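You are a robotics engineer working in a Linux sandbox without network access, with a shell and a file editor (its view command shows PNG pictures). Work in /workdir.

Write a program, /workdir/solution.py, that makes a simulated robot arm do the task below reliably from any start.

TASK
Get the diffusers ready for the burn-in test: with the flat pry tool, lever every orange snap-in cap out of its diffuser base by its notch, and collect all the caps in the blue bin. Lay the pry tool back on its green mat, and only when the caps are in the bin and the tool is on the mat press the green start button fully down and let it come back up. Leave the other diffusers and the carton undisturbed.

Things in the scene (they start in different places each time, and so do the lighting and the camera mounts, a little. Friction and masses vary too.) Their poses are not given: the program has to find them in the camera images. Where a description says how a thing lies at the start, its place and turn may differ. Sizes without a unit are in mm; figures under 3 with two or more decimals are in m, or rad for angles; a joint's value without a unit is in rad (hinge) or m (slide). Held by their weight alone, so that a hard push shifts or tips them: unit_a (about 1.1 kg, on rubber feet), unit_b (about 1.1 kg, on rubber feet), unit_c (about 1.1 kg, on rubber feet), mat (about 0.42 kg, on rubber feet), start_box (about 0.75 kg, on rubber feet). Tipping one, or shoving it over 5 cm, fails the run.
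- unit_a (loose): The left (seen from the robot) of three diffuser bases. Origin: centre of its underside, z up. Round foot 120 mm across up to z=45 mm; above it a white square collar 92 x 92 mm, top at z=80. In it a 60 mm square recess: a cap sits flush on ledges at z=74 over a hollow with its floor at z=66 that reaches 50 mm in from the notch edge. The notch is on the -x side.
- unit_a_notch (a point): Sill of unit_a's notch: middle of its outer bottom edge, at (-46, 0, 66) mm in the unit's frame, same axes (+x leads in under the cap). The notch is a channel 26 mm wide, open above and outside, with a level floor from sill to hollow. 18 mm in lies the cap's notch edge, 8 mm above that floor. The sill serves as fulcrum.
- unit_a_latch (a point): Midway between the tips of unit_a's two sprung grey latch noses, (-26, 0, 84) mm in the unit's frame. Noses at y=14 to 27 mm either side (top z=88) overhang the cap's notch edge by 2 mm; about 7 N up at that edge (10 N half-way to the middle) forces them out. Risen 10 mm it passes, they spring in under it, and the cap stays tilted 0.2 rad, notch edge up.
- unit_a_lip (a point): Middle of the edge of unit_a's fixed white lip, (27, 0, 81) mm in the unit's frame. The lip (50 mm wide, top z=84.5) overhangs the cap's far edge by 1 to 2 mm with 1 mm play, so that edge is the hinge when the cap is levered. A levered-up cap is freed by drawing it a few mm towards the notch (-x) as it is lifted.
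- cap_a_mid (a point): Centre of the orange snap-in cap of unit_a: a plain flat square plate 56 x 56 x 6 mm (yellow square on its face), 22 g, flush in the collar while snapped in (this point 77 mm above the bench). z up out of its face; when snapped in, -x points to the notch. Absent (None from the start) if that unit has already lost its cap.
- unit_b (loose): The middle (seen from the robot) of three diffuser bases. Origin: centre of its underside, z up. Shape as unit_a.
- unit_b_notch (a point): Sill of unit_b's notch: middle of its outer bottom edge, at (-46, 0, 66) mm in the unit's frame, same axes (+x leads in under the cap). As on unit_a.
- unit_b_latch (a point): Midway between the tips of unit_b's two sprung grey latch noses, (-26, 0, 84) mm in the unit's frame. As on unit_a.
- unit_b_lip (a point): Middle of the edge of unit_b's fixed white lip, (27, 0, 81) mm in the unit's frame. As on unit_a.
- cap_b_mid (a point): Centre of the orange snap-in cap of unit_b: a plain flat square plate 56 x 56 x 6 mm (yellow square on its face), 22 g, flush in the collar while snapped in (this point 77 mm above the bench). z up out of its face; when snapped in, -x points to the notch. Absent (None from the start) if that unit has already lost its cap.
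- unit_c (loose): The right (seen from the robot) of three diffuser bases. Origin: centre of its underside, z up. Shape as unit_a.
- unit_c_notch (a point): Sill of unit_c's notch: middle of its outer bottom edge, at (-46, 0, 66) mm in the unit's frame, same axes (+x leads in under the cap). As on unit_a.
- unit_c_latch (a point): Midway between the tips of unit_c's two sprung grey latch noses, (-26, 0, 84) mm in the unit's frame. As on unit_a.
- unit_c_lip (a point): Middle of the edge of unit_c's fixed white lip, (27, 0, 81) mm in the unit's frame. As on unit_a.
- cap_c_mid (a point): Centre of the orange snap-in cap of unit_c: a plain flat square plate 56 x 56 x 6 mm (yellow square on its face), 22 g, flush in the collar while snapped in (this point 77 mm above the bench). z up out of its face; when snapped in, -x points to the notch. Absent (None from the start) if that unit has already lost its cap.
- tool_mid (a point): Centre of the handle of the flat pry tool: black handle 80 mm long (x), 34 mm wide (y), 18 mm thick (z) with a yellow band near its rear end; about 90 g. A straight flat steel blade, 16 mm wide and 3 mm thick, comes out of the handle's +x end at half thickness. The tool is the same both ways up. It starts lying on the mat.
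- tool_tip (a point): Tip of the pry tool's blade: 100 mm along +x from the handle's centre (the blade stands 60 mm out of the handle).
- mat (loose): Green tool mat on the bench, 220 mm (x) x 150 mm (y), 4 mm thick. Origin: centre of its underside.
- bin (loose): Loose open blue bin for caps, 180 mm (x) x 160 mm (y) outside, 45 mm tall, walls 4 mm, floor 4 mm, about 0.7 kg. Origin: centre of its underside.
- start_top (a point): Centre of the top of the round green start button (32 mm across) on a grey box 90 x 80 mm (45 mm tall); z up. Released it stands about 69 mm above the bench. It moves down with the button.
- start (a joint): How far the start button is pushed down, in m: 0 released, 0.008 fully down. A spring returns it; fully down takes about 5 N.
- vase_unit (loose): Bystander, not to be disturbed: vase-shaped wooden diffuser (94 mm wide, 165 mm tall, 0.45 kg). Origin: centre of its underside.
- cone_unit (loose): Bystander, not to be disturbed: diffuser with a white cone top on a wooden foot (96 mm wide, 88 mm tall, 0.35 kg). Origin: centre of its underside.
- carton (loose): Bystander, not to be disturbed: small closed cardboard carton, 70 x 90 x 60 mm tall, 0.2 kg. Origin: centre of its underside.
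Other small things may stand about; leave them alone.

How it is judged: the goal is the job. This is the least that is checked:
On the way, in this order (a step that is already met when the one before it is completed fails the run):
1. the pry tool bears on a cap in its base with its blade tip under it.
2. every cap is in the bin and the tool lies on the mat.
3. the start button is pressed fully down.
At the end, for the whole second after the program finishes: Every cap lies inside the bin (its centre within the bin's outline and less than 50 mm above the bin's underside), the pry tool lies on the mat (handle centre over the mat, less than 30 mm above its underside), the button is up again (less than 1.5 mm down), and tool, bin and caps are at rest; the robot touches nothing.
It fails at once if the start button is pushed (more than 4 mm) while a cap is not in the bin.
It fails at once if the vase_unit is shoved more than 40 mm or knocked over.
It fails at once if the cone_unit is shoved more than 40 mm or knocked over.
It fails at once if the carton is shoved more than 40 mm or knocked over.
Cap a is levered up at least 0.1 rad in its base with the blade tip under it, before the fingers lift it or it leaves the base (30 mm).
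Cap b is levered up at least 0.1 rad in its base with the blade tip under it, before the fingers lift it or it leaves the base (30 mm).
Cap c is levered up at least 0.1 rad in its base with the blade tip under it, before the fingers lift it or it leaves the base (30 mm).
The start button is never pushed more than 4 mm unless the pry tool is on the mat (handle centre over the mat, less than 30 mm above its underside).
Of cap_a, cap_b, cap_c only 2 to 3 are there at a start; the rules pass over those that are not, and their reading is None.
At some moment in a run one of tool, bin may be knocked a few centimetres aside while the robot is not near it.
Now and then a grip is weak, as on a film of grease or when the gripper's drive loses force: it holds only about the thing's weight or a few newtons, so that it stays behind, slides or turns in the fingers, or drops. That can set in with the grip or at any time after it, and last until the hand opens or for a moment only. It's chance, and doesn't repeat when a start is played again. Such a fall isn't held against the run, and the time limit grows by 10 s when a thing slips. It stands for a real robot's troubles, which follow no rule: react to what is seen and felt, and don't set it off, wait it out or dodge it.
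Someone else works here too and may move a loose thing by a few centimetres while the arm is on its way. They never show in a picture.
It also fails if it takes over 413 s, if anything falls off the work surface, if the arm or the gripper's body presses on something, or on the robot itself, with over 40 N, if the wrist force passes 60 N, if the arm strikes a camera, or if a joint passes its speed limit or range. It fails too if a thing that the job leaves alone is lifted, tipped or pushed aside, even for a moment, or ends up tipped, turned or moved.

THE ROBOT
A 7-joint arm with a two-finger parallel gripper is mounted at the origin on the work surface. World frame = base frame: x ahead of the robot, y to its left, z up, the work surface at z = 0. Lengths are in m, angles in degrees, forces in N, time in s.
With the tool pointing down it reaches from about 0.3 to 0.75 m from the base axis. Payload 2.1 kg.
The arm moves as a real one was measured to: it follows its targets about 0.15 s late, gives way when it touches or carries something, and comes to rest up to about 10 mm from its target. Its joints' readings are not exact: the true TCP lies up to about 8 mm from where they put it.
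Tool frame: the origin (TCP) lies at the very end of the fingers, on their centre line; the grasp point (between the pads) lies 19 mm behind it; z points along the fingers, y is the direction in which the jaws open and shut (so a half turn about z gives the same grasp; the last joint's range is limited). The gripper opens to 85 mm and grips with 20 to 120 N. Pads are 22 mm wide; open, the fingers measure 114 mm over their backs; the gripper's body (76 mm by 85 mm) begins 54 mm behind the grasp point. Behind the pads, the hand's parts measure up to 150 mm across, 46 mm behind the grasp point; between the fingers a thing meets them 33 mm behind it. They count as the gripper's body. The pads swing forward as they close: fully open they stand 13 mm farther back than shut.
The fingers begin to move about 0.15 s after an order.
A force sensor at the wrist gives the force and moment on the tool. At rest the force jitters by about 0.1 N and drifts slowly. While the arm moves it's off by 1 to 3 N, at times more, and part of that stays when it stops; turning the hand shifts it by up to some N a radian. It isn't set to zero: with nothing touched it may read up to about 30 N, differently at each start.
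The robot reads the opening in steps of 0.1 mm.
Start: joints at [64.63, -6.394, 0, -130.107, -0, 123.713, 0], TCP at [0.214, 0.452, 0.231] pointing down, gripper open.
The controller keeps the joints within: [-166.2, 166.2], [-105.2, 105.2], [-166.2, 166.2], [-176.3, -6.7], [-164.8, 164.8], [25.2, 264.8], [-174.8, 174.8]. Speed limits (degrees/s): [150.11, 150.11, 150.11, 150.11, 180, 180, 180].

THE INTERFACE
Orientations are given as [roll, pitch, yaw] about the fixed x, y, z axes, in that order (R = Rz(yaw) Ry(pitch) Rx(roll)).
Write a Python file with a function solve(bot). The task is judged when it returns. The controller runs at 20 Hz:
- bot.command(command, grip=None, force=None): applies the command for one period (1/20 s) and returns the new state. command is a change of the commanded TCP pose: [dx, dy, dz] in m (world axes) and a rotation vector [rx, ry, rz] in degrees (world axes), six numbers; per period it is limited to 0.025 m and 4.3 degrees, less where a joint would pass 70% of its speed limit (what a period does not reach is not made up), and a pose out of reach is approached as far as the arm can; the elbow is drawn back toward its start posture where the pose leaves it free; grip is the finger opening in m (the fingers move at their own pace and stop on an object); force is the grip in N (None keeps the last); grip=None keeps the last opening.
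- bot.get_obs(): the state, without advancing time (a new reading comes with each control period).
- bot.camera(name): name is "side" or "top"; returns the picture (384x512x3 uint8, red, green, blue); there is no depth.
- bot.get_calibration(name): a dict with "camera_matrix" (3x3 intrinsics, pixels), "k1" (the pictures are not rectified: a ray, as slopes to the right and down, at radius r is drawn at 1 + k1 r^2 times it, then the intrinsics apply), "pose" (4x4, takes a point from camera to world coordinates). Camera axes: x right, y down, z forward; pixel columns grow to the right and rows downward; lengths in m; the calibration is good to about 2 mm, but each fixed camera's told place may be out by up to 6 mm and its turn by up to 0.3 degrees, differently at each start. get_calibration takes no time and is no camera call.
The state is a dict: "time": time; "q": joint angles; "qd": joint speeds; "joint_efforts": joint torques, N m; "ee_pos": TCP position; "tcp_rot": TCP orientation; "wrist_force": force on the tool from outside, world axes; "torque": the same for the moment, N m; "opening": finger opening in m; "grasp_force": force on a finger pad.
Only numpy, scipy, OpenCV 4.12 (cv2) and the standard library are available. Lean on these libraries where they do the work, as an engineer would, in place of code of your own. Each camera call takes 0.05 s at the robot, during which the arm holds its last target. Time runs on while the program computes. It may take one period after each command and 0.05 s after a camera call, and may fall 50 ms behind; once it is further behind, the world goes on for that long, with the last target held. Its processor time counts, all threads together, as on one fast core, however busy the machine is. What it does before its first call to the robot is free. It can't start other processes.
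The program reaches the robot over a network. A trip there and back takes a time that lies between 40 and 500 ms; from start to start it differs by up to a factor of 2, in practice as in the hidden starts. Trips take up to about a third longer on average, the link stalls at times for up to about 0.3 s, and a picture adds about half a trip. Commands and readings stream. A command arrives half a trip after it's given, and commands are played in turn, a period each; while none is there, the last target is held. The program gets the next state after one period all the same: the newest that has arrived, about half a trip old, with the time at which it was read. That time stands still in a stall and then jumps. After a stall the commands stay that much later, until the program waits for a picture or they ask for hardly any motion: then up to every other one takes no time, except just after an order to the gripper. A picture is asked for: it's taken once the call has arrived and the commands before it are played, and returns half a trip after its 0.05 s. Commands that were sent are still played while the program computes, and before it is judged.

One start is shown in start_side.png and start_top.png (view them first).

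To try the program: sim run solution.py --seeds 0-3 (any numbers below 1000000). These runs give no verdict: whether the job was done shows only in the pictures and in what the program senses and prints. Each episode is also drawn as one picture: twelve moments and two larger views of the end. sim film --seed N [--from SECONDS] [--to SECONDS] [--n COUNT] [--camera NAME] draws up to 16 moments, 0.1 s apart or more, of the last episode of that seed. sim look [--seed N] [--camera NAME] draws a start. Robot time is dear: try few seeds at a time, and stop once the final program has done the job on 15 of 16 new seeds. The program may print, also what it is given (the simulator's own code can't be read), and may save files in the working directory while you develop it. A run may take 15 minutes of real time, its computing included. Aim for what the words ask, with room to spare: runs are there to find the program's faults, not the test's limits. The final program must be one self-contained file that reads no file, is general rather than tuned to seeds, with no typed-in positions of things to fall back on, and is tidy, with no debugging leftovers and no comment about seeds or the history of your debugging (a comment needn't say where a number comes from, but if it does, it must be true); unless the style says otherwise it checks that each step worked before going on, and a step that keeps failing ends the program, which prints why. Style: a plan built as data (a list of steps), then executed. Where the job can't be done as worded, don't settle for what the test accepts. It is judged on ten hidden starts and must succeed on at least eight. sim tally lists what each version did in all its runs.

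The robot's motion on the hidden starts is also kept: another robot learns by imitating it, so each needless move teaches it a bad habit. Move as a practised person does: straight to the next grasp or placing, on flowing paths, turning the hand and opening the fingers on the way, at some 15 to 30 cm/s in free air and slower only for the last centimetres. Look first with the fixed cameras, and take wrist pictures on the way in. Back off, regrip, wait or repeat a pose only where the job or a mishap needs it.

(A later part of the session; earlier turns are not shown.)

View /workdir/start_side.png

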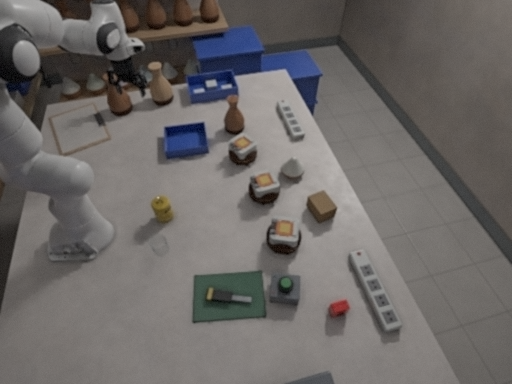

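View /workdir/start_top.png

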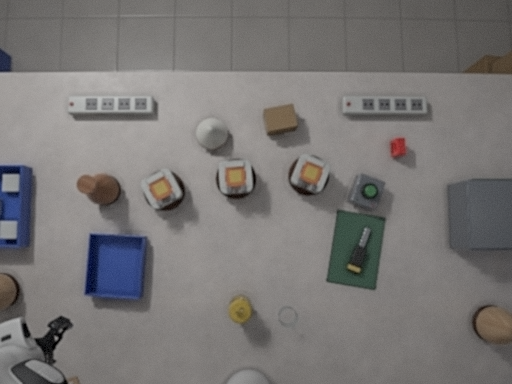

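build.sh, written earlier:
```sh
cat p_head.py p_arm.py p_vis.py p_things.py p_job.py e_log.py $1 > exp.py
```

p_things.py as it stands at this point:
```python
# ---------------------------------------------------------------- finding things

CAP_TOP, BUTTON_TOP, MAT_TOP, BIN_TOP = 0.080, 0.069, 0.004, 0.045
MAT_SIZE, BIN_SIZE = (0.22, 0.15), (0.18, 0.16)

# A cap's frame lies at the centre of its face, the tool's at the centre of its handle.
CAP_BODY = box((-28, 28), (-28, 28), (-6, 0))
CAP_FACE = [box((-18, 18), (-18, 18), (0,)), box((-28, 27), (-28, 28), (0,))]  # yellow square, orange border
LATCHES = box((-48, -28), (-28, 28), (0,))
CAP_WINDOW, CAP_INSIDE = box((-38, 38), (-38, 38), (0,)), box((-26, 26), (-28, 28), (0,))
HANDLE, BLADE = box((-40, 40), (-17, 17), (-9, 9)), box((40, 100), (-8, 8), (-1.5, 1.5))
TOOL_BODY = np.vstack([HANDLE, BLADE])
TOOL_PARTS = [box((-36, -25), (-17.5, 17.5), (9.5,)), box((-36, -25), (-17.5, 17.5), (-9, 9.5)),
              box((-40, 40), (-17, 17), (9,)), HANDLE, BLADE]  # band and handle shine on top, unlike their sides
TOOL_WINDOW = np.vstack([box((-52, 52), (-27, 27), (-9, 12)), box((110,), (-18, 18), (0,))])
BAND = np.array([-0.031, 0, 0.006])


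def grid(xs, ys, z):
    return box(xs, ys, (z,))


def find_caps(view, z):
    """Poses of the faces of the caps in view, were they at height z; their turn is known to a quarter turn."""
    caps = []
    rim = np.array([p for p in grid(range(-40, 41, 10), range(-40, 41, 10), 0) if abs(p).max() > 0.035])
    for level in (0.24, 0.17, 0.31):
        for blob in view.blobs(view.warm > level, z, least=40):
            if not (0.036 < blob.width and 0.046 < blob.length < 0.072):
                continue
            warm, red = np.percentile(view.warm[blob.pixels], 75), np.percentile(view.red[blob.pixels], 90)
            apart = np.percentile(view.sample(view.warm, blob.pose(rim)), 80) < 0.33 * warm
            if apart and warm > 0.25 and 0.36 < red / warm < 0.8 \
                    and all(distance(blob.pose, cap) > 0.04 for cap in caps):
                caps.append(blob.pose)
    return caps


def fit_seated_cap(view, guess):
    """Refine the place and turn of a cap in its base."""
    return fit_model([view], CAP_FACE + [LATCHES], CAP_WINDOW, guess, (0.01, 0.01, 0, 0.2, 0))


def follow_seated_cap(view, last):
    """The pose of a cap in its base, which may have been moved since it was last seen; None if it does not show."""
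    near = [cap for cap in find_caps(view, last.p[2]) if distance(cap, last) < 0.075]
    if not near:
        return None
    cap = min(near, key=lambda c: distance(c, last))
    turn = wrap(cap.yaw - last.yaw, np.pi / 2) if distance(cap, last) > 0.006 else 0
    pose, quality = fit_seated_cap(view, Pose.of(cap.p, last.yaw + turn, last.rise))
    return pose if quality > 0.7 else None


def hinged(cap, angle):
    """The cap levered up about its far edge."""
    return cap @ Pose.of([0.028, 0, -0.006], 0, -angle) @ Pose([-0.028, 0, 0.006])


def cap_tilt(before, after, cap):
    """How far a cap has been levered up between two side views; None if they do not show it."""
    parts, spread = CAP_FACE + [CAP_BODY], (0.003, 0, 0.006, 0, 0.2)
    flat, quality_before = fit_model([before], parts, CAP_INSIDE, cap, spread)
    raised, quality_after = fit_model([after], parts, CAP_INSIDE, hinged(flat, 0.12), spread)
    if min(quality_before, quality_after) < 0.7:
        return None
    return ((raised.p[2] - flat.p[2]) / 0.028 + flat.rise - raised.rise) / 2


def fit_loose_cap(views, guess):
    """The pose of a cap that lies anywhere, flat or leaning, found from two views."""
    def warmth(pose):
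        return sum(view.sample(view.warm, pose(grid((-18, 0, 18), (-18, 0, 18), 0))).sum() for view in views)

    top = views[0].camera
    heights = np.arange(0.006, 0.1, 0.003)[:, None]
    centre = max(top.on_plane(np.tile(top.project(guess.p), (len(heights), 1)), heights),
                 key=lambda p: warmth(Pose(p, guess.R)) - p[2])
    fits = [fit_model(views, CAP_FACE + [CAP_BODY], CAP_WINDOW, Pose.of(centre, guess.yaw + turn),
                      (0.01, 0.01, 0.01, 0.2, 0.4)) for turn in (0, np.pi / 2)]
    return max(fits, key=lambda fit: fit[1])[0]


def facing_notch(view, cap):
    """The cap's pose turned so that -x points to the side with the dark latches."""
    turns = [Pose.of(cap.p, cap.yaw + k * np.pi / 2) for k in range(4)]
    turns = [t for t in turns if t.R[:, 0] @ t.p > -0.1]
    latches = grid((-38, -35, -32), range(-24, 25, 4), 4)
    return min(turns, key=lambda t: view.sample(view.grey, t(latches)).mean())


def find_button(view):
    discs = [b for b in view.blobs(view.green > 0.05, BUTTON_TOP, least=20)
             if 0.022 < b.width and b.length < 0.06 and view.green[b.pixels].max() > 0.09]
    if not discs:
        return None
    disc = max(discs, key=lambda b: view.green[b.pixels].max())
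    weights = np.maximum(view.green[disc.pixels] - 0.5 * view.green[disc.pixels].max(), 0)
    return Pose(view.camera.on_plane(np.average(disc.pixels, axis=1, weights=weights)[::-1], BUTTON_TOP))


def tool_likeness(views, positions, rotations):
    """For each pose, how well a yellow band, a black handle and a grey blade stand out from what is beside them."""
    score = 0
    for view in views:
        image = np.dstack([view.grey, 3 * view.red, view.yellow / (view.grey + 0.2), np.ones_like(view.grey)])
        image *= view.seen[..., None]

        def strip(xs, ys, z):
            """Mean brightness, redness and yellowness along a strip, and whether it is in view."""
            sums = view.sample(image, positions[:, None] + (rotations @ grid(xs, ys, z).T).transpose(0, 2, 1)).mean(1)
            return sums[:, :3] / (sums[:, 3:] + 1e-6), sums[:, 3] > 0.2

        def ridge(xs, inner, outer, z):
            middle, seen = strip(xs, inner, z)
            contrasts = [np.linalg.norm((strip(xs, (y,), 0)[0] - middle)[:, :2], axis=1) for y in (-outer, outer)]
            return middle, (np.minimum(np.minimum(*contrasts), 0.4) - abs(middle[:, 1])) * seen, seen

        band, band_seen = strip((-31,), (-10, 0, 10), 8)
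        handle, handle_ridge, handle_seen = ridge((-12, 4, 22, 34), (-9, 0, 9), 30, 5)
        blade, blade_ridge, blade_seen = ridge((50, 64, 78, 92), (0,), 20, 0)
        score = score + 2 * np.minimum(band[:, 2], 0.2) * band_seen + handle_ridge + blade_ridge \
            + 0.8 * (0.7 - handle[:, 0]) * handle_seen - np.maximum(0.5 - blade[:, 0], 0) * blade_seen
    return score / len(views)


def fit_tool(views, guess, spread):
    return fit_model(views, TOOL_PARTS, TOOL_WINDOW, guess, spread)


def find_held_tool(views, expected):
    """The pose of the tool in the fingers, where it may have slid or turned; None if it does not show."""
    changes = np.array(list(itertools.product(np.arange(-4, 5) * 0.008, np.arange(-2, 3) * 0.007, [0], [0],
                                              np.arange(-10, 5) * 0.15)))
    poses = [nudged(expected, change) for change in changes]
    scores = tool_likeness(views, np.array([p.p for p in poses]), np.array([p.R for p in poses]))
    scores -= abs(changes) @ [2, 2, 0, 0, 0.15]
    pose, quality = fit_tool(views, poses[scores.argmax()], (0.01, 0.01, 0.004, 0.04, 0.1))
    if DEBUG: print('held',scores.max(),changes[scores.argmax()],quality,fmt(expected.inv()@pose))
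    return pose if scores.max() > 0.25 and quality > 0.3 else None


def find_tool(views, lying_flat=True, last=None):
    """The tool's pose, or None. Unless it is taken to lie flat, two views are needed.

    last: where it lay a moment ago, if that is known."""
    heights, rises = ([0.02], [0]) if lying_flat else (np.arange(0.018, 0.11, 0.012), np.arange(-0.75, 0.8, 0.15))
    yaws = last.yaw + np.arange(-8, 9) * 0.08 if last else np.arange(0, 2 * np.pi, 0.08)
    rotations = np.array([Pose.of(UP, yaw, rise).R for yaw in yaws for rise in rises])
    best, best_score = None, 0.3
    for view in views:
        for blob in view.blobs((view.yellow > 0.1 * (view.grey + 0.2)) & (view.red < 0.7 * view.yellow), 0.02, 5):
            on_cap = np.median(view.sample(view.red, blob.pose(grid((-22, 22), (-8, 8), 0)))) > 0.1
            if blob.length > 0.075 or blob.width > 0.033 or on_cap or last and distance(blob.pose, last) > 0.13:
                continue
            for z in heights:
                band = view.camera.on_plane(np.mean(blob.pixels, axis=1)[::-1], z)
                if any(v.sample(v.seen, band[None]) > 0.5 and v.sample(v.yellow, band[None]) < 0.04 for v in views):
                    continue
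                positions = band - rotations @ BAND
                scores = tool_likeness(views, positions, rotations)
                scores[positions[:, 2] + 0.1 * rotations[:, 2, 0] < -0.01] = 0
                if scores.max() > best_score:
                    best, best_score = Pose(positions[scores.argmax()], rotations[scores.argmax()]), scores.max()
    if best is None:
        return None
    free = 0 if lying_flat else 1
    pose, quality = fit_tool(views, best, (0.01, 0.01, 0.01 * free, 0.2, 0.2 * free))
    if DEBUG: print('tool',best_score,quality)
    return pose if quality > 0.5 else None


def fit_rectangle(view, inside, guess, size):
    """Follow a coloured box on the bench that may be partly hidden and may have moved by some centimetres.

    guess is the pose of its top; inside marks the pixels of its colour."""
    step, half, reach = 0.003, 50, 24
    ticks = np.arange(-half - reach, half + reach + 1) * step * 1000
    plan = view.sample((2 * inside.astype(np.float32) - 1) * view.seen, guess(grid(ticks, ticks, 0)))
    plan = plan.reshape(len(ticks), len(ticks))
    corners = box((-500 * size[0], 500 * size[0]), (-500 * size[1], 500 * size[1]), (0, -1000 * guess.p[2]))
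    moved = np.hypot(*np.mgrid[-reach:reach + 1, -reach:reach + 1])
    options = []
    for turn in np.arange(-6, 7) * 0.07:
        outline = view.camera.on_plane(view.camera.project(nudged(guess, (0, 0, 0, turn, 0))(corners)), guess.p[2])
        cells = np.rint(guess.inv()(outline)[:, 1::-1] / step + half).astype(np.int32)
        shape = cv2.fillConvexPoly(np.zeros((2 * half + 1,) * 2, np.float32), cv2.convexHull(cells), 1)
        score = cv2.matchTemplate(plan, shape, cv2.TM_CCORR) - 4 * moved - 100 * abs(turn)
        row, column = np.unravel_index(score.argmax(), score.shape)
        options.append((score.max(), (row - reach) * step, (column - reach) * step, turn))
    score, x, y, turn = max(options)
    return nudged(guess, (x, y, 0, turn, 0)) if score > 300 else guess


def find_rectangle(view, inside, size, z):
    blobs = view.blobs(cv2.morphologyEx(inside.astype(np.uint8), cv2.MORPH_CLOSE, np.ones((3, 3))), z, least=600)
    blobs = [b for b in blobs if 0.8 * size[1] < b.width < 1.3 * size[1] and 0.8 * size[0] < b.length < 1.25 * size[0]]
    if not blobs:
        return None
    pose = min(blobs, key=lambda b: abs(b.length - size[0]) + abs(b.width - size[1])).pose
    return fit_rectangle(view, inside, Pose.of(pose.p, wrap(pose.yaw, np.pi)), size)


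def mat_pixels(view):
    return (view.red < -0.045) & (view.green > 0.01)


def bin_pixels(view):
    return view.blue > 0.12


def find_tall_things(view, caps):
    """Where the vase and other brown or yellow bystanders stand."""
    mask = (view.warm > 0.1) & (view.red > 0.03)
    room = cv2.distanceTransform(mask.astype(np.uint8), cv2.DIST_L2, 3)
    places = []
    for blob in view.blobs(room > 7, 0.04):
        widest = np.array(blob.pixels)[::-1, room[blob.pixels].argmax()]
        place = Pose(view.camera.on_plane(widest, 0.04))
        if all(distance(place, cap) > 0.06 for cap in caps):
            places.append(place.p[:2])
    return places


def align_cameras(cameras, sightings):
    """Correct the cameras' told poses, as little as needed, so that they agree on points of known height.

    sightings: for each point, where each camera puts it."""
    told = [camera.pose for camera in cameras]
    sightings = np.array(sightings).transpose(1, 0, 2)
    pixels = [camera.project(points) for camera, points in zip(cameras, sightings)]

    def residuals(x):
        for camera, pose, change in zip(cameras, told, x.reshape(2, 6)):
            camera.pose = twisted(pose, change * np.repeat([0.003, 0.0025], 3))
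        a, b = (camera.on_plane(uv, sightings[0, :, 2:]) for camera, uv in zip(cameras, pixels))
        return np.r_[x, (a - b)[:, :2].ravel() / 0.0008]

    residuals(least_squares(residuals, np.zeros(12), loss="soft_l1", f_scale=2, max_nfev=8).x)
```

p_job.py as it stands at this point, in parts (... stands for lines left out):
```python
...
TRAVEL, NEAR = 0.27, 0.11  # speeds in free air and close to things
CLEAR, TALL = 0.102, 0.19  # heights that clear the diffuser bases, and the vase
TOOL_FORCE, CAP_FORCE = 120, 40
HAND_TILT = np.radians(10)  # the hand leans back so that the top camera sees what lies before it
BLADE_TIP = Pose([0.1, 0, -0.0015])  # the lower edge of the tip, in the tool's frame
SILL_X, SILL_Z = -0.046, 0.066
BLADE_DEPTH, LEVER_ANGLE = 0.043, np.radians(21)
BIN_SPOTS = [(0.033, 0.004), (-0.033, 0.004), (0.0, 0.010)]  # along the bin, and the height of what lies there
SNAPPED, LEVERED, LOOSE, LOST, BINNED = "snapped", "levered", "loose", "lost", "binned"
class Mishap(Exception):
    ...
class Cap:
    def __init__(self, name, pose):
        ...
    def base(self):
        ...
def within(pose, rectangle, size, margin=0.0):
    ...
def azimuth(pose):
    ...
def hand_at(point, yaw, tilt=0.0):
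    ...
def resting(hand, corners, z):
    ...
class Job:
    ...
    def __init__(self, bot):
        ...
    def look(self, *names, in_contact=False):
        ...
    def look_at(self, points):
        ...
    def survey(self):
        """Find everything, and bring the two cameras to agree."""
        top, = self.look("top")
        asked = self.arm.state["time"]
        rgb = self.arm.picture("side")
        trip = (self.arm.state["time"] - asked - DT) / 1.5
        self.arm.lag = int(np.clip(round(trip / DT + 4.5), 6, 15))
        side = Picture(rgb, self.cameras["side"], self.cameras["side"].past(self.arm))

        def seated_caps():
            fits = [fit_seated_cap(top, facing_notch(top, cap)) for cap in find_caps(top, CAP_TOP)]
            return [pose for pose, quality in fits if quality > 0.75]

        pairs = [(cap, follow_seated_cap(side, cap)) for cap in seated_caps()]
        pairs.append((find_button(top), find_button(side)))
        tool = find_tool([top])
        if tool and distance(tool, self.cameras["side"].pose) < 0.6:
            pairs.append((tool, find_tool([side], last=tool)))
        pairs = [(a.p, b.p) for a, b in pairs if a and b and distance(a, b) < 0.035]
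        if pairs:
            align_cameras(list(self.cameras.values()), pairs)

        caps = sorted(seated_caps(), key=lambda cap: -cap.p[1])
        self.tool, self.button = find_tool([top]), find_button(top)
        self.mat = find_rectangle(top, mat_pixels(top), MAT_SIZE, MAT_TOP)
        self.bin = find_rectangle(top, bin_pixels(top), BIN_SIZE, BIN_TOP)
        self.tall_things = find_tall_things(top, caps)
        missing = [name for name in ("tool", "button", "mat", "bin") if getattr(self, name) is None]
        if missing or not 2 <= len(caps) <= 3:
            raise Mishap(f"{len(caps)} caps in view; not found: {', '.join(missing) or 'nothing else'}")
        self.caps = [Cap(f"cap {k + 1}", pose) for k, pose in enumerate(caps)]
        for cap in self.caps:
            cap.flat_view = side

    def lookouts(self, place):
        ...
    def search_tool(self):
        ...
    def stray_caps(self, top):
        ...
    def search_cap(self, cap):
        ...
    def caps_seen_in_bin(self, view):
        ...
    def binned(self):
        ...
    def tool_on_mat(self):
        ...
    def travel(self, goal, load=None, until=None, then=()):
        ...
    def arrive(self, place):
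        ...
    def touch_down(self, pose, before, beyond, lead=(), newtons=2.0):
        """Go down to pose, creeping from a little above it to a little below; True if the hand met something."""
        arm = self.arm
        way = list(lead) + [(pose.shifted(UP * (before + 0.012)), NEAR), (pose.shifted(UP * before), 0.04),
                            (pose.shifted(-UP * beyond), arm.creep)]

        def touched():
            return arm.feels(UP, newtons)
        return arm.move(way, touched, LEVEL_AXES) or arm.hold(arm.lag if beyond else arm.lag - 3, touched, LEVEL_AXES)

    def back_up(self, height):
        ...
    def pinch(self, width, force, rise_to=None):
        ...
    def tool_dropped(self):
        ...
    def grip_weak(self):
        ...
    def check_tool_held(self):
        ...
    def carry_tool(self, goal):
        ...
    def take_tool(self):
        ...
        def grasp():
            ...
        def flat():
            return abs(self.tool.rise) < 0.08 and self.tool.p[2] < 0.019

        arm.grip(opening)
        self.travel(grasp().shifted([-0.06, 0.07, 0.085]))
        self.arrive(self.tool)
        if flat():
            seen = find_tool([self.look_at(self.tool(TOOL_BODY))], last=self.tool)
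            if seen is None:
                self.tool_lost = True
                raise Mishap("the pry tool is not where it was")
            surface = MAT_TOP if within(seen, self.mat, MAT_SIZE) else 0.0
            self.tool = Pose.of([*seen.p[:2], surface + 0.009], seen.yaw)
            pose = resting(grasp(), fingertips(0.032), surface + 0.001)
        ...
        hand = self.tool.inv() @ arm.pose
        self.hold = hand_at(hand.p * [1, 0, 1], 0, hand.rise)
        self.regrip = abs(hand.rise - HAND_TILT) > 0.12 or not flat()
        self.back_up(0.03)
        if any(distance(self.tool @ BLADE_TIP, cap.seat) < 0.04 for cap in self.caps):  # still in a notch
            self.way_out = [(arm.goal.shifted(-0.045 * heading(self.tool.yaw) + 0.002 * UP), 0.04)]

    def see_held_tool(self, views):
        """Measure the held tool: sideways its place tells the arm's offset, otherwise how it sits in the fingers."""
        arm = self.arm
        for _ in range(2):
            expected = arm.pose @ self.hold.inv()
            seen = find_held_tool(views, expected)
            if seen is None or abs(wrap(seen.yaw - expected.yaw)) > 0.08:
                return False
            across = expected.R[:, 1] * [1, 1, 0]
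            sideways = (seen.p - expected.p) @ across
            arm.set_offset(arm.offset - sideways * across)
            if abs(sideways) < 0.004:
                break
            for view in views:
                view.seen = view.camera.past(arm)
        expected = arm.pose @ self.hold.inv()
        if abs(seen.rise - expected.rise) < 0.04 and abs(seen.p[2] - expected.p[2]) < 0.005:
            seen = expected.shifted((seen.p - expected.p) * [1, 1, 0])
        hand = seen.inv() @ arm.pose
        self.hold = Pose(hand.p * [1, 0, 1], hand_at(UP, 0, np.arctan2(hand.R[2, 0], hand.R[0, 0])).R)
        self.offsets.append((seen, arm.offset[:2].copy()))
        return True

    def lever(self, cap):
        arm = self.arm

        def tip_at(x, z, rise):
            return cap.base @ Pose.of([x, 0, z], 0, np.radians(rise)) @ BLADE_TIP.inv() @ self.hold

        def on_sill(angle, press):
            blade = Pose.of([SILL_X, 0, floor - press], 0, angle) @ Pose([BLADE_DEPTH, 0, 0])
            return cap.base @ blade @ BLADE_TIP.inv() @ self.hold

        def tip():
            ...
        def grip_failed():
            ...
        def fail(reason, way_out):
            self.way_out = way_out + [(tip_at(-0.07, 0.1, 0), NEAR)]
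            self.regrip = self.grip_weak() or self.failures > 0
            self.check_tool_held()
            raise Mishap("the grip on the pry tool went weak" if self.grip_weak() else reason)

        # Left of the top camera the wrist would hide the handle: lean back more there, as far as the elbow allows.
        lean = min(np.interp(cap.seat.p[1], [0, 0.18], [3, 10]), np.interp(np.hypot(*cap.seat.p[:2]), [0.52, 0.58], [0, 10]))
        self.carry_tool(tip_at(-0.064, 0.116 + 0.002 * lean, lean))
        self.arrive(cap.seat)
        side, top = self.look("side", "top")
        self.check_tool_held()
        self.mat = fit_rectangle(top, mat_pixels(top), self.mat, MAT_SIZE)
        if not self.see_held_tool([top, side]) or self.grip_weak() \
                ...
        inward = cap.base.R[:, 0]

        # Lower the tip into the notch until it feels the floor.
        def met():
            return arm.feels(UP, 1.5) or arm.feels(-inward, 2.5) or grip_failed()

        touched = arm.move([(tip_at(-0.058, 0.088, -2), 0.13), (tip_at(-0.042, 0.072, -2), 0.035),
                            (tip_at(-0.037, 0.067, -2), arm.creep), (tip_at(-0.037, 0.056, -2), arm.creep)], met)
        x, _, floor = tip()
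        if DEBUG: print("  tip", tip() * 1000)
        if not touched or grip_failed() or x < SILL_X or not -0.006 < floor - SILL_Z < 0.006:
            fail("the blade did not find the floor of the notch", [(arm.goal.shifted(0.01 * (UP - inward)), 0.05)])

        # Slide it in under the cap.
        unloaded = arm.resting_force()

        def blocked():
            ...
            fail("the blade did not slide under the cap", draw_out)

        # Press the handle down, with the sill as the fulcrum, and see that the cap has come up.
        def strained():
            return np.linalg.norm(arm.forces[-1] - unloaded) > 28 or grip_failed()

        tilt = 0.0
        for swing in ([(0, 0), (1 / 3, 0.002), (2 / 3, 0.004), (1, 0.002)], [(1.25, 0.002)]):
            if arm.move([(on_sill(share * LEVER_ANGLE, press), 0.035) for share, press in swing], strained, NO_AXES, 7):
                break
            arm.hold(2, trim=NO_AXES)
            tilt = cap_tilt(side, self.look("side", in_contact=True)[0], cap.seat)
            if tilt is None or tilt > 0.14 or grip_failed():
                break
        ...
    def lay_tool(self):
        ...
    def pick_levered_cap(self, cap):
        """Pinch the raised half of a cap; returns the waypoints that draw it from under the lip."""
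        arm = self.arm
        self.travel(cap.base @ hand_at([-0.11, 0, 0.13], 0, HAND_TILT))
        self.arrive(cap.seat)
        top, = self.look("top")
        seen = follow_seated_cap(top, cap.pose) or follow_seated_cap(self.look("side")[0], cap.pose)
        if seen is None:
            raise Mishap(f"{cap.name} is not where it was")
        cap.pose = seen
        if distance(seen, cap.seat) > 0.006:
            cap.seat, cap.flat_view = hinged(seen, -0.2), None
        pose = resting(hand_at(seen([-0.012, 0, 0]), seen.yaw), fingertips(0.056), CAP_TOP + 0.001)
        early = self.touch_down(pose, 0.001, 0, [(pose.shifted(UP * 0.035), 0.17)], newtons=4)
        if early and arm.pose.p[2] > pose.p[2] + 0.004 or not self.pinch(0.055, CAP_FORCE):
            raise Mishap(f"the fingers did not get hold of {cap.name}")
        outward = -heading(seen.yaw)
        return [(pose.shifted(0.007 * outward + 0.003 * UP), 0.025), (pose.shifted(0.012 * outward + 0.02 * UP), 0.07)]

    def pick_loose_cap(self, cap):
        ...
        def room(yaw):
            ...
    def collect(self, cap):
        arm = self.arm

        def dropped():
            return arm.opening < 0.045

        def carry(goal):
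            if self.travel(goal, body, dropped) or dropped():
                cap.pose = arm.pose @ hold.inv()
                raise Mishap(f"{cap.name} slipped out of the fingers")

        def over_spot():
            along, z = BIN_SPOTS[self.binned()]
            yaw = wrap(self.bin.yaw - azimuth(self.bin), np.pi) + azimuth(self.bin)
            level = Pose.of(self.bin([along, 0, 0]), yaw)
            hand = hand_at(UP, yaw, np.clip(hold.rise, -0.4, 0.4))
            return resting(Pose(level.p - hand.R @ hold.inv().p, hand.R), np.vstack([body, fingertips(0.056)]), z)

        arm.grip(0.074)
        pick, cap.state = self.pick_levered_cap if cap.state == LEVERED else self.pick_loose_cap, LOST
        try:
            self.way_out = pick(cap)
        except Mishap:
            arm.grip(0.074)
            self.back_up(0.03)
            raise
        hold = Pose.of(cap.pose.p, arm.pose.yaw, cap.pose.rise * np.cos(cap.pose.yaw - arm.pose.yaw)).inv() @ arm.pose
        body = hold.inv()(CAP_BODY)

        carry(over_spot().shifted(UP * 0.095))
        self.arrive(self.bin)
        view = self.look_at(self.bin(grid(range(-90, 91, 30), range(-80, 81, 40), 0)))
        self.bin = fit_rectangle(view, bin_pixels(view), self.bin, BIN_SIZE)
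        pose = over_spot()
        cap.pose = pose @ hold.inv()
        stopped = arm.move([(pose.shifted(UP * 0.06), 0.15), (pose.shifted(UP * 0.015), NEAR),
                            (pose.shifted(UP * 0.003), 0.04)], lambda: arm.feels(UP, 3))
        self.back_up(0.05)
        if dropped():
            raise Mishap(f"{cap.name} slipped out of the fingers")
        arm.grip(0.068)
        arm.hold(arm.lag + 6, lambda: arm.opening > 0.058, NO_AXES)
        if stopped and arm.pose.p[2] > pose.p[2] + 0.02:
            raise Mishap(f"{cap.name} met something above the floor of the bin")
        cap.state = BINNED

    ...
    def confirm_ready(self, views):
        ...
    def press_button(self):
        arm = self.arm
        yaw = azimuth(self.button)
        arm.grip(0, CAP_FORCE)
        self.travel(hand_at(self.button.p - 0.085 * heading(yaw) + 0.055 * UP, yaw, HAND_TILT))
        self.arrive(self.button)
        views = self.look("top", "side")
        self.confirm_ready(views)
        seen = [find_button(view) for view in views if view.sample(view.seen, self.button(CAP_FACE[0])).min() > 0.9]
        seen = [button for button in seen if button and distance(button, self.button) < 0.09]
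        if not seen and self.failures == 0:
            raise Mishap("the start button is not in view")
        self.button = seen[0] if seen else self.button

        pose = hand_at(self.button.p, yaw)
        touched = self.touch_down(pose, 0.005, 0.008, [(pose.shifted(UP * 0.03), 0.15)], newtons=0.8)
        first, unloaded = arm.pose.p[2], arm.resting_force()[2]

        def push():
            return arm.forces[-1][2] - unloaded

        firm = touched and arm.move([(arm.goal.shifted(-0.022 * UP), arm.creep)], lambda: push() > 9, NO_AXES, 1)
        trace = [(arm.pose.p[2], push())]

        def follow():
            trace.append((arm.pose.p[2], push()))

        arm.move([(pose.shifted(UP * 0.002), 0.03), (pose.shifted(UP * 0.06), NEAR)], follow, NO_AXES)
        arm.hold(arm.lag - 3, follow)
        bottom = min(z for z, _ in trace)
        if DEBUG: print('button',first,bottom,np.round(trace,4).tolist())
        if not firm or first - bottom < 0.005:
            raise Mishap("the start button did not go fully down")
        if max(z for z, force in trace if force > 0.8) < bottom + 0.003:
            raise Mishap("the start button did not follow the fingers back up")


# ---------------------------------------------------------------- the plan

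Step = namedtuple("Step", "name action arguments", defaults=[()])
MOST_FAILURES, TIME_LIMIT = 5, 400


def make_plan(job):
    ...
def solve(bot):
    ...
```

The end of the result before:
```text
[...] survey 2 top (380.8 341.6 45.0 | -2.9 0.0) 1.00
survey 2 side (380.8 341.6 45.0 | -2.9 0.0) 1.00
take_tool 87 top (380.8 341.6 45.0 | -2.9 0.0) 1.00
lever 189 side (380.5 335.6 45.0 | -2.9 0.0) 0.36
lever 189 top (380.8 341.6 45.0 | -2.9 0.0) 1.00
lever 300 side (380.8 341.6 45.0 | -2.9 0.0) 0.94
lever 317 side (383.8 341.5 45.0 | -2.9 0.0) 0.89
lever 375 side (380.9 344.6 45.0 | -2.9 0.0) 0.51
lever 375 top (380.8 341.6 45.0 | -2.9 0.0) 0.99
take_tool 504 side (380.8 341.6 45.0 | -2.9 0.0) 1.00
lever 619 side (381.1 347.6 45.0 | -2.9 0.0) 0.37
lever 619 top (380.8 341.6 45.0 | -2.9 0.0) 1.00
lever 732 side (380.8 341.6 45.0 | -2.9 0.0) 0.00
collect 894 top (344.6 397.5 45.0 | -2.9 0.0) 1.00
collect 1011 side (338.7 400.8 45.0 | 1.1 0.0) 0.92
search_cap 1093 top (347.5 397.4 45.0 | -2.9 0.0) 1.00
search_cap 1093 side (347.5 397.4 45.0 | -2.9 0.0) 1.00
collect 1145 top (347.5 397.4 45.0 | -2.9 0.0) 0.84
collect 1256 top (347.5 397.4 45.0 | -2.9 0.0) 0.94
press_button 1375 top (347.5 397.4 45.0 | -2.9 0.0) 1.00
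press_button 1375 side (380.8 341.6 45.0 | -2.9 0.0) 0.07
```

```bash
cd /workdir; python3 - <<'E'
s=open('p_things.py').read()
s=s.replace("step, half, reach = 0.003, 50, 24","step, half, reach = 0.004, 38, 26").replace("- 4 * moved - 100 * abs(turn)","- 3 * moved - 40 * abs(turn)").replace("if score > 300 else guess","if score > 170 else guess")
s=s.replace('''    pose, quality = fit_tool(views, poses[scores.argmax()], (0.01, 0.01, 0.004, 0.04, 0.1))
''','''    pose, quality = fit_model(views, [TOOL_PARTS[1], HANDLE, BLADE], TOOL_WINDOW, poses[scores.argmax()],
                              (0.01, 0.01, 0.004, 0, 0.1), backdrop=True)
''').replace("fmt(expected.inv()@pose)","fmt(BLADE_TIP.inv()@expected.inv()@pose@BLADE_TIP)").replace("scores.max() > 0.25 and quality > 0.3","scores.max() > 0.2 and quality > 0.6")
s=s.replace('''def fit_tool(views, guess, spread):
    return fit_model(views, TOOL_PARTS, TOOL_WINDOW, guess, spread)


''','').replace("fit_tool(views, best, (","fit_model(views, TOOL_PARTS, TOOL_WINDOW, best, (")
s=s.replace("distance(cap, last) < 0.075]","distance(cap, last) < 0.09]").replace("distance(blob.pose, last) > 0.13","distance(blob.pose, last) > 0.15")
open('p_things.py','w').write(s)

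s=open('p_job.py').read()
s=s.replace('''        side = Picture(rgb, self.cameras["side"], self.cameras["side"].past(self.arm))
''','''        side = Picture(rgb, self.cameras["side"], self.cameras["side"].past(self.arm))
        top.camera.backdrop, side.camera.backdrop = top.rgb, side.rgb
''')
a=s.index("    def see_held_tool");b=s.index("    def lever(")
s=s[:a]+'''    def see_held_tool(self, views):
        """Measure the held tool: sideways its place tells the arm's offset, otherwise how it sits in the fingers."""
        arm = self.arm
        for _ in range(2):
            expected = arm.pose @ self.hold.inv()
            seen = find_held_tool(views, expected)
            if seen is None:
                return False
            across = expected.R[:, 1] * [1, 1, 0]
            sideways = (seen(BLADE_TIP.p) - expected(BLADE_TIP.p)) @ across
            arm.set_offset(arm.offset - sideways * across)
            if abs(sideways) < 0.005:
                break
            for view in views:
                view.seen = view.camera.past(arm)
        expected = arm.pose @ self.hold.inv()
        error = seen(BLADE_TIP.p) - expected(BLADE_TIP.p)
        if abs(error[2]) < 0.0055 and abs(seen.rise - expected.rise) < 0.08:  # within the cameras' error
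            seen = expected.shifted(error * [1, 1, 0])
        hand = seen.inv() @ arm.pose
        self.hold = hand_at(hand.p * [1, 0, 1], 0, np.arctan2(hand.R[2, 0], hand.R[0, 0]))
        self.offsets.append((seen, arm.offset[:2].copy()))
        return True

'''+s[b:]
s=s.replace('''        if not self.see_held_tool([top, side]) or self.grip_weak() \\''','''        if not self.see_held_tool([top, side]) or self.grip_weak() or arm.opening > 0.0335 \\''')
s=s.replace("Pose.of([SILL_X, 0, floor - press], 0, angle)","Pose.of([SILL_X, 0, 0.6 * floor + 0.4 * SILL_Z - press], 0, angle)")
s=s.replace("[(0, 0), (1 / 3, 0.002), (2 / 3, 0.004), (1, 0.002)], [(1.25, 0.002)]","[(0, 0.001), (1 / 3, 0.004), (2 / 3, 0.006), (1, 0.003)], [(1.25, 0.003)]")
s=s.replace("not -0.006 < floor - SILL_Z < 0.006","abs(floor - SILL_Z) > 0.0075").replace("tip_at(-0.037, 0.056, -2)","tip_at(-0.037, 0.053, -2)")
s=s.replace("np.interp(cap.seat.p[1], [0, 0.18], [3, 10])","np.interp(cap.seat.p[1], [-0.15, 0.12], [3, 10])")
s=s.replace("fingertips(0.032), surface + 0.001)","fingertips(0.032), surface + 0.0025)").replace("CAP_TOP + 0.001)","CAP_TOP + 0.0015)")
s=s.replace('''        if DEBUG: print("  tip", tip() * 1000)
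''','''        if DEBUG: print("  tip", tip() * 1000); feel_walls(self, cap, tip_at, tip, floor)
''')
s=s.replace('''        return arm.move(way, touched, LEVEL_AXES) or arm.hold(arm.lag if beyond else arm.lag - 3, touched, LEVEL_AXES)''','''        return arm.move(way, touched, LEVEL_AXES) or arm.hold(arm.lag if beyond else 0, touched, LEVEL_AXES)''')
s=s.replace('''        top, = self.look("top")
        seen = follow''','''        top, = self.look("top")
        self.bin = fit_rectangle(top, bin_pixels(top), self.bin, BIN_SIZE)
        seen = follow''')
s=s.replace("(pose.shifted(UP * 0.06), 0.15), (pose.shifted(UP * 0.015), NEAR),","(pose.shifted(UP * 0.055), 0.15), (pose.shifted(UP * 0.012), 0.08),")
s=s.replace("distance(button, self.button) < 0.09","distance(button, self.button) < 0.12")
a=s.index("        pose = hand_at(self.button.p, yaw)\n");b=s.index("# ---------------------------------------------------------------- the plan")
s=s[:a]+'''        # Push until the force is well past the spring's, noting height and force on the way down and up.
        pose = hand_at(self.button.p, yaw)
        trace = []

        def push():
            trace.append((arm.pose.p[2], arm.forces[-1][2]))
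            free = [force for z, force in trace if z > BUTTON_TOP + 0.002]
            return trace[-1][1] - np.median(free[-6:])

        firm = arm.move([(pose.shifted(UP * 0.03), 0.15), (pose.shifted(UP * 0.01), NEAR),
                         (pose.shifted(-UP * 0.026), 2 * arm.creep)], lambda: push() > 8.5, LEVEL_AXES)
        firm = firm or arm.hold(arm.lag, lambda: push() > 8.5, NO_AXES)
        unloaded, down = trace[-1][1] - push(), len(trace)
        arm.move([(pose, 0.04), (pose.shifted(UP * 0.06), NEAR)], lambda: push() is None, NO_AXES)
        arm.hold(arm.lag - 4, lambda: push() is None)
        z, force = np.transpose(trace) - [[0], [unloaded]]
        sprung = (force > 1) & (z < z.min() + 0.012)
        if DEBUG: print('button',z.min(),z[:down][sprung[:down]].max(),z[down:][sprung[down:]].max(),force.max())
        if not firm or z[:down][sprung[:down]].max() < z.min() + 0.005:
            raise Mishap("the start button did not go fully down")
        if not (z[down:][sprung[down:]] > z.min() + 0.003).any():
            raise Mishap("the start button did not follow the fingers back up")


'''+s[b:]
open('p_job.py','w').write(s)
open('e_log.py','a').write("def feel_walls(*a): pass\n")
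E
cat > e_walls.py <<'E'
def feel_walls(job,cap,tip_at,tip,floor):
    A=job.arm;side=cap.base.R[:,1];ys=[]
    if floor>.0735: return
    P=tip_at(-.034,floor+.002,-2)
    A.move([(P,.03)]);A.hold(4)
    for sgn in(1,-1):
        f0=A.resting_force();A.move([(P.shifted(side*sgn*.016),.008)],lambda:-sgn*(A.forces[-1]-f0)@side>1.5,np.array([0,0,1]));ys.append(tip()[1]*1000)
        A.move([(P,.03)]);A.hold(12)
    print('  WALLS',np.round(ys,1),'centre %.1f'%np.mean(ys));LOG.setdefault('truth',[]).append(np.mean(ys))
E
sh build.sh e_walls.py; sim run exp.py --seeds 19; sim run exp.py --seeds 23
```

```text
seed 19: ran (114.7 s, 1.54 s of it while the program computed)
  peaks (forces smoothed over 0.04 s; joint_speed as a share of its limit): {'wrist_N': 19.72, 'joint_speed': 0.57}; upsets: ['bin knocked at 12.3 s']
  printed:
    -- 0.0 survey 0
    tool 0.8549084 0.8640503957943471
    tool 0.85516393 0.8674250960386779
    lag 11 ['(579.6 169.3 80.0 | 22.6 0.0)', '(684.9 13.4 80.0 | 9.4 0.0)', '(594.4 -175.7 80.0 | -16.7 0.0)'] tool (450.0 335.5 14.0 | -5.4 0.0) btn (621.2 -359.9 69.0 | 0.0 0.0) mat (452.6 334.6 4.0 | -1.0 0.0) bin (355.2 -364.8 45.0 | -3.1 0.0) [[0.78, -0.13], [0.63, 0.46], [0.31, 0.7], [0.25, 0.02], [0.2, -0.73]]
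    -- 1.1 take_tool 2
    tool 0.77920103 0.8627240443251851
      hold (-0.7 0.0 -7.6 | 0.0 10.2) off [0.    0.    4.623]
    -- 7.3 lever 105
    held 0.7363389 [ 0.    -0.007  0.     0.     0.   ] 0.9141546969640408 (-1.6 -2.2 -4.7 | 0.0 -1.1)
      hold (0.1 0.0 -7.8 | 0.0 10.2) off [-0.8256  2.0628  4.623 ]
      tip [-37.0735  -0.703   64.6983]
      WALLS [ 6.5 -4.1] centre 1.2
    21.8 s: could not lever cap 1: the blade did not slide under the cap
    -- 21.8 lever 367
    held 0.7320086 [0. 0. 0. 0. 0.] 0.9235587504963486 (-1.8 -0.2 -1.1 | -0.0 -1.5)
      hold (1.6 0.0 -8.0 | 0.0 10.2) off [-0.9142  2.2828  4.623 ]
      tip [-37.1743  -1.6929  65.1449]
      WALLS [ 6.1 -4.2] centre 1.0
    36.3 s: could not lever cap 1: the blade did not slide under the cap
    -- 36.3 lay_tool 631
    -- 41.5 take_tool 736
    tool 0.8281163 0.843724215989439
      hold (-1.7 0.0 -2.4 | 0.0 9.6) off [-0.9142  2.2828  4.623 ]
    -- 46.5 lever 823
    held 0.76689166 [-0.008  0.     0.     0.    -0.3  ] 0.8919529647855435 (-0.5 1.5 -4.2 | -0.0 0.2)
      hold (-1.9 0.0 -2.3 | 0.0 9.6) off [-0.3573  0.9115  4.623 ]
      tip [-37.1914  -0.6278  64.557 ]
      WALLS [ 4.9 -5.5] centre -0.3
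      tilt None
    -- 63.9 lever 1130
    held 0.8870003 [-0.008  0.     0.     0.    -0.45 ] 0.7411787558246712 (-7.4 1.2 -37.2 | -0.0 -19.3)
      hold (-1.2 0.0 1.7 | 0.0 28.9) off [-0.6165  0.7406  4.623 ]
    67.5 s: could not lever cap 2: the pry tool is not held well
    -- 67.5 lay_tool 1179
    -- 72.0 take_tool 1266
    tool 0.8040043 0.859349342304017
      hold (-2.0 0.0 -2.4 | 0.0 9.7) off [-0.9142  2.2828  4.623 ]
    -- 77.2 lever 1355
    held 0.74621147 [-0.008  0.     0.     0.    -0.75 ] 0.8787552482221881 (-9.7 -0.7 -47.5 | -0.1 -24.1)
      hold (-3.3 0.0 3.3 | 0.0 33.8) off [-0.684   1.1758  4.623 ]
    80.9 s: could not lever cap 2: the pry tool is not held well
    -- 80.9 lay_tool 1406
    -- 85.4 take_tool 1494
    tool 0.7923164 0.8619210022537183
      hold (-2.2 0.0 -2.6 | 0.0 9.7) off [-0.9142  2.2828  4.623 ]
    -- 90.7 lever 1587
    91.8 s: could not lever cap 2: the pry tool slipped out of the fingers
    -- 91.8 take_tool 1609
    tool 0.89056146 0.8568619799532902
      hold (-1.5 0.0 -2.0 | 0.0 9.7) off [-0.9142  2.2828  4.623 ]
    -- 96.3 lever 1685
    held 0.7491017 [-0.008  0.     0.     0.    -0.45 ] 0.7210747767470587 (-7.2 -0.8 -40.8 | -0.1 -20.2)
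      hold (-2.5 0.0 3.7 | 0.0 29.9) off [-0.7039  1.3046  4.623 ]
    100.0 s: could not lever cap 2: the pry tool is not held well
    -- 100.0 lay_tool 1736
    -- 104.3 take_tool 1821
    tool 0.8167895 0.8505475652383628
      hold (-1.9 0.0 -2.3 | 0.0 9.7) off [-0.9142  2.2828  4.623 ]
    -- 109.3 lever 1909
    held 0.7339192 [-0.008  0.     0.     0.    -0.75 ] 0.8826841225728862 (-9.9 -0.7 -46.9 | -0.1 -23.9)
      hold (-2.7 0.0 3.4 | 0.0 33.6) off [-0.6851  1.1828  4.623 ]
    113.0 s: could not lever cap 2: the pry tool is not held well
    Giving up: 'lever cap 2' failed 5 times.
    logs/r_52332.pkl
seed 19 drawn, picture: /workdir/pics/film_7_19.png
1 run
seed 23: ran (52.89 s, 0.72 s of it while the program computed)
  peaks (forces smoothed over 0.04 s; joint_speed as a share of its limit): {'wrist_N': 11.34, 'joint_speed': 0.45}; upsets: ['bin knocked at 32.9 s']
  printed:
    -- 0.0 survey 0
    tool 1.1590931 0.8427848898387624
    tool 1.1610901 0.843325027447971
    lag 11 ['(571.2 194.4 80.0 | 13.7 0.0)', '(542.5 -73.8 80.0 | 5.7 0.0)', '(634.6 -233.3 80.0 | -18.0 0.0)'] tool (394.0 339.0 14.0 | 14.2 0.0) btn (549.1 -374.0 69.0 | 0.0 0.0) mat (416.6 346.6 4.0 | 1.7 0.0) bin (369.2 -348.6 45.0 | 2.8 0.0) [[0.79, 0.12], [0.58, 0.36], [0.31, 0.71], [0.24, 0.02], [0.19, -0.73]]
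    -- 1.0 take_tool 2
    tool 1.1067317 0.8521806336569611
      hold (2.0 0.0 -7.9 | 0.0 10.1) off [0.     0.     3.9147]
    -- 6.6 lever 100
    held 0.6722342 [-0.008 -0.007  0.     0.    -0.3  ] 0.7644268864059601 (-3.2 -3.5 -29.5 | 0.1 -13.8)
      hold (2.5 0.0 -1.7 | 0.0 24.0) off [-0.8392  3.5635  3.9147]
    9.8 s: could not lever cap 1: the pry tool is not held well
    -- 9.8 lay_tool 138
    -- 13.8 take_tool 217
    tool 1.1237962 0.8422477064794154
      hold (-1.9 0.0 -2.4 | 0.0 9.6) off [-0.8392  3.5635  3.9147]
    -- 18.7 lever 303
    19.7 s: could not lever cap 1: the pry tool slipped out of the fingers
    -- 19.7 take_tool 324
    tool 1.0868589 0.8232836371710481
      hold (-1.6 0.0 -2.2 | 0.0 9.5) off [-0.8392  3.5635  3.9147]
    -- 23.9 lever 398
    held 0.6173237 [-0.016  0.     0.     0.    -0.3  ] 0.7607189159436887 (-5.8 0.7 -29.7 | 0.0 -12.9)
      hold (0.1 0.0 5.2 | 0.0 22.5) off [-0.701   2.9566  3.9147]
    26.9 s: could not lever cap 1: the pry tool is not held well
    -- 26.9 lay_tool 436
    -- 31.0 take_tool 516
    tool 1.0387204 0.8524481146512005
      hold (-1.5 0.0 -2.1 | 0.0 9.6) off [-0.701   2.9566  3.9147]
    -- 35.9 lever 602
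    held 0.6298398 [-0.016  0.     0.     0.    -0.3  ] 0.7684498054098333 (-5.7 0.6 -28.7 | 0.0 -13.1)
      hold (0.4 0.0 4.1 | 0.0 22.7) off [-0.7171  3.0284  3.9147]
    38.8 s: could not lever cap 1: the pry tool is not held well
    -- 38.8 lay_tool 641
    -- 43.3 take_tool 728
    tool 1.0948372 0.821290287419557
      hold (-1.9 0.0 -2.4 | 0.0 9.5) off [-0.701   2.9566  3.9147]
    -- 48.3 lever 814
    held 0.3931189 [-0.008  0.     0.     0.    -0.9  ] 0.803883055875279 (-35.5 4.3 -98.5 | 0.1 -45.8)
      hold (-16.3 0.0 19.0 | 0.0 55.3) off [ 0.0703 -0.4164  3.9147]
    51.3 s: could not lever cap 1: the pry tool is not held well
    Giving up: 'lever cap 1' failed 5 times.
    logs/r_95767.pkl
seed 23 drawn, picture: /workdir/pics/film_8_23.png
1 run
```

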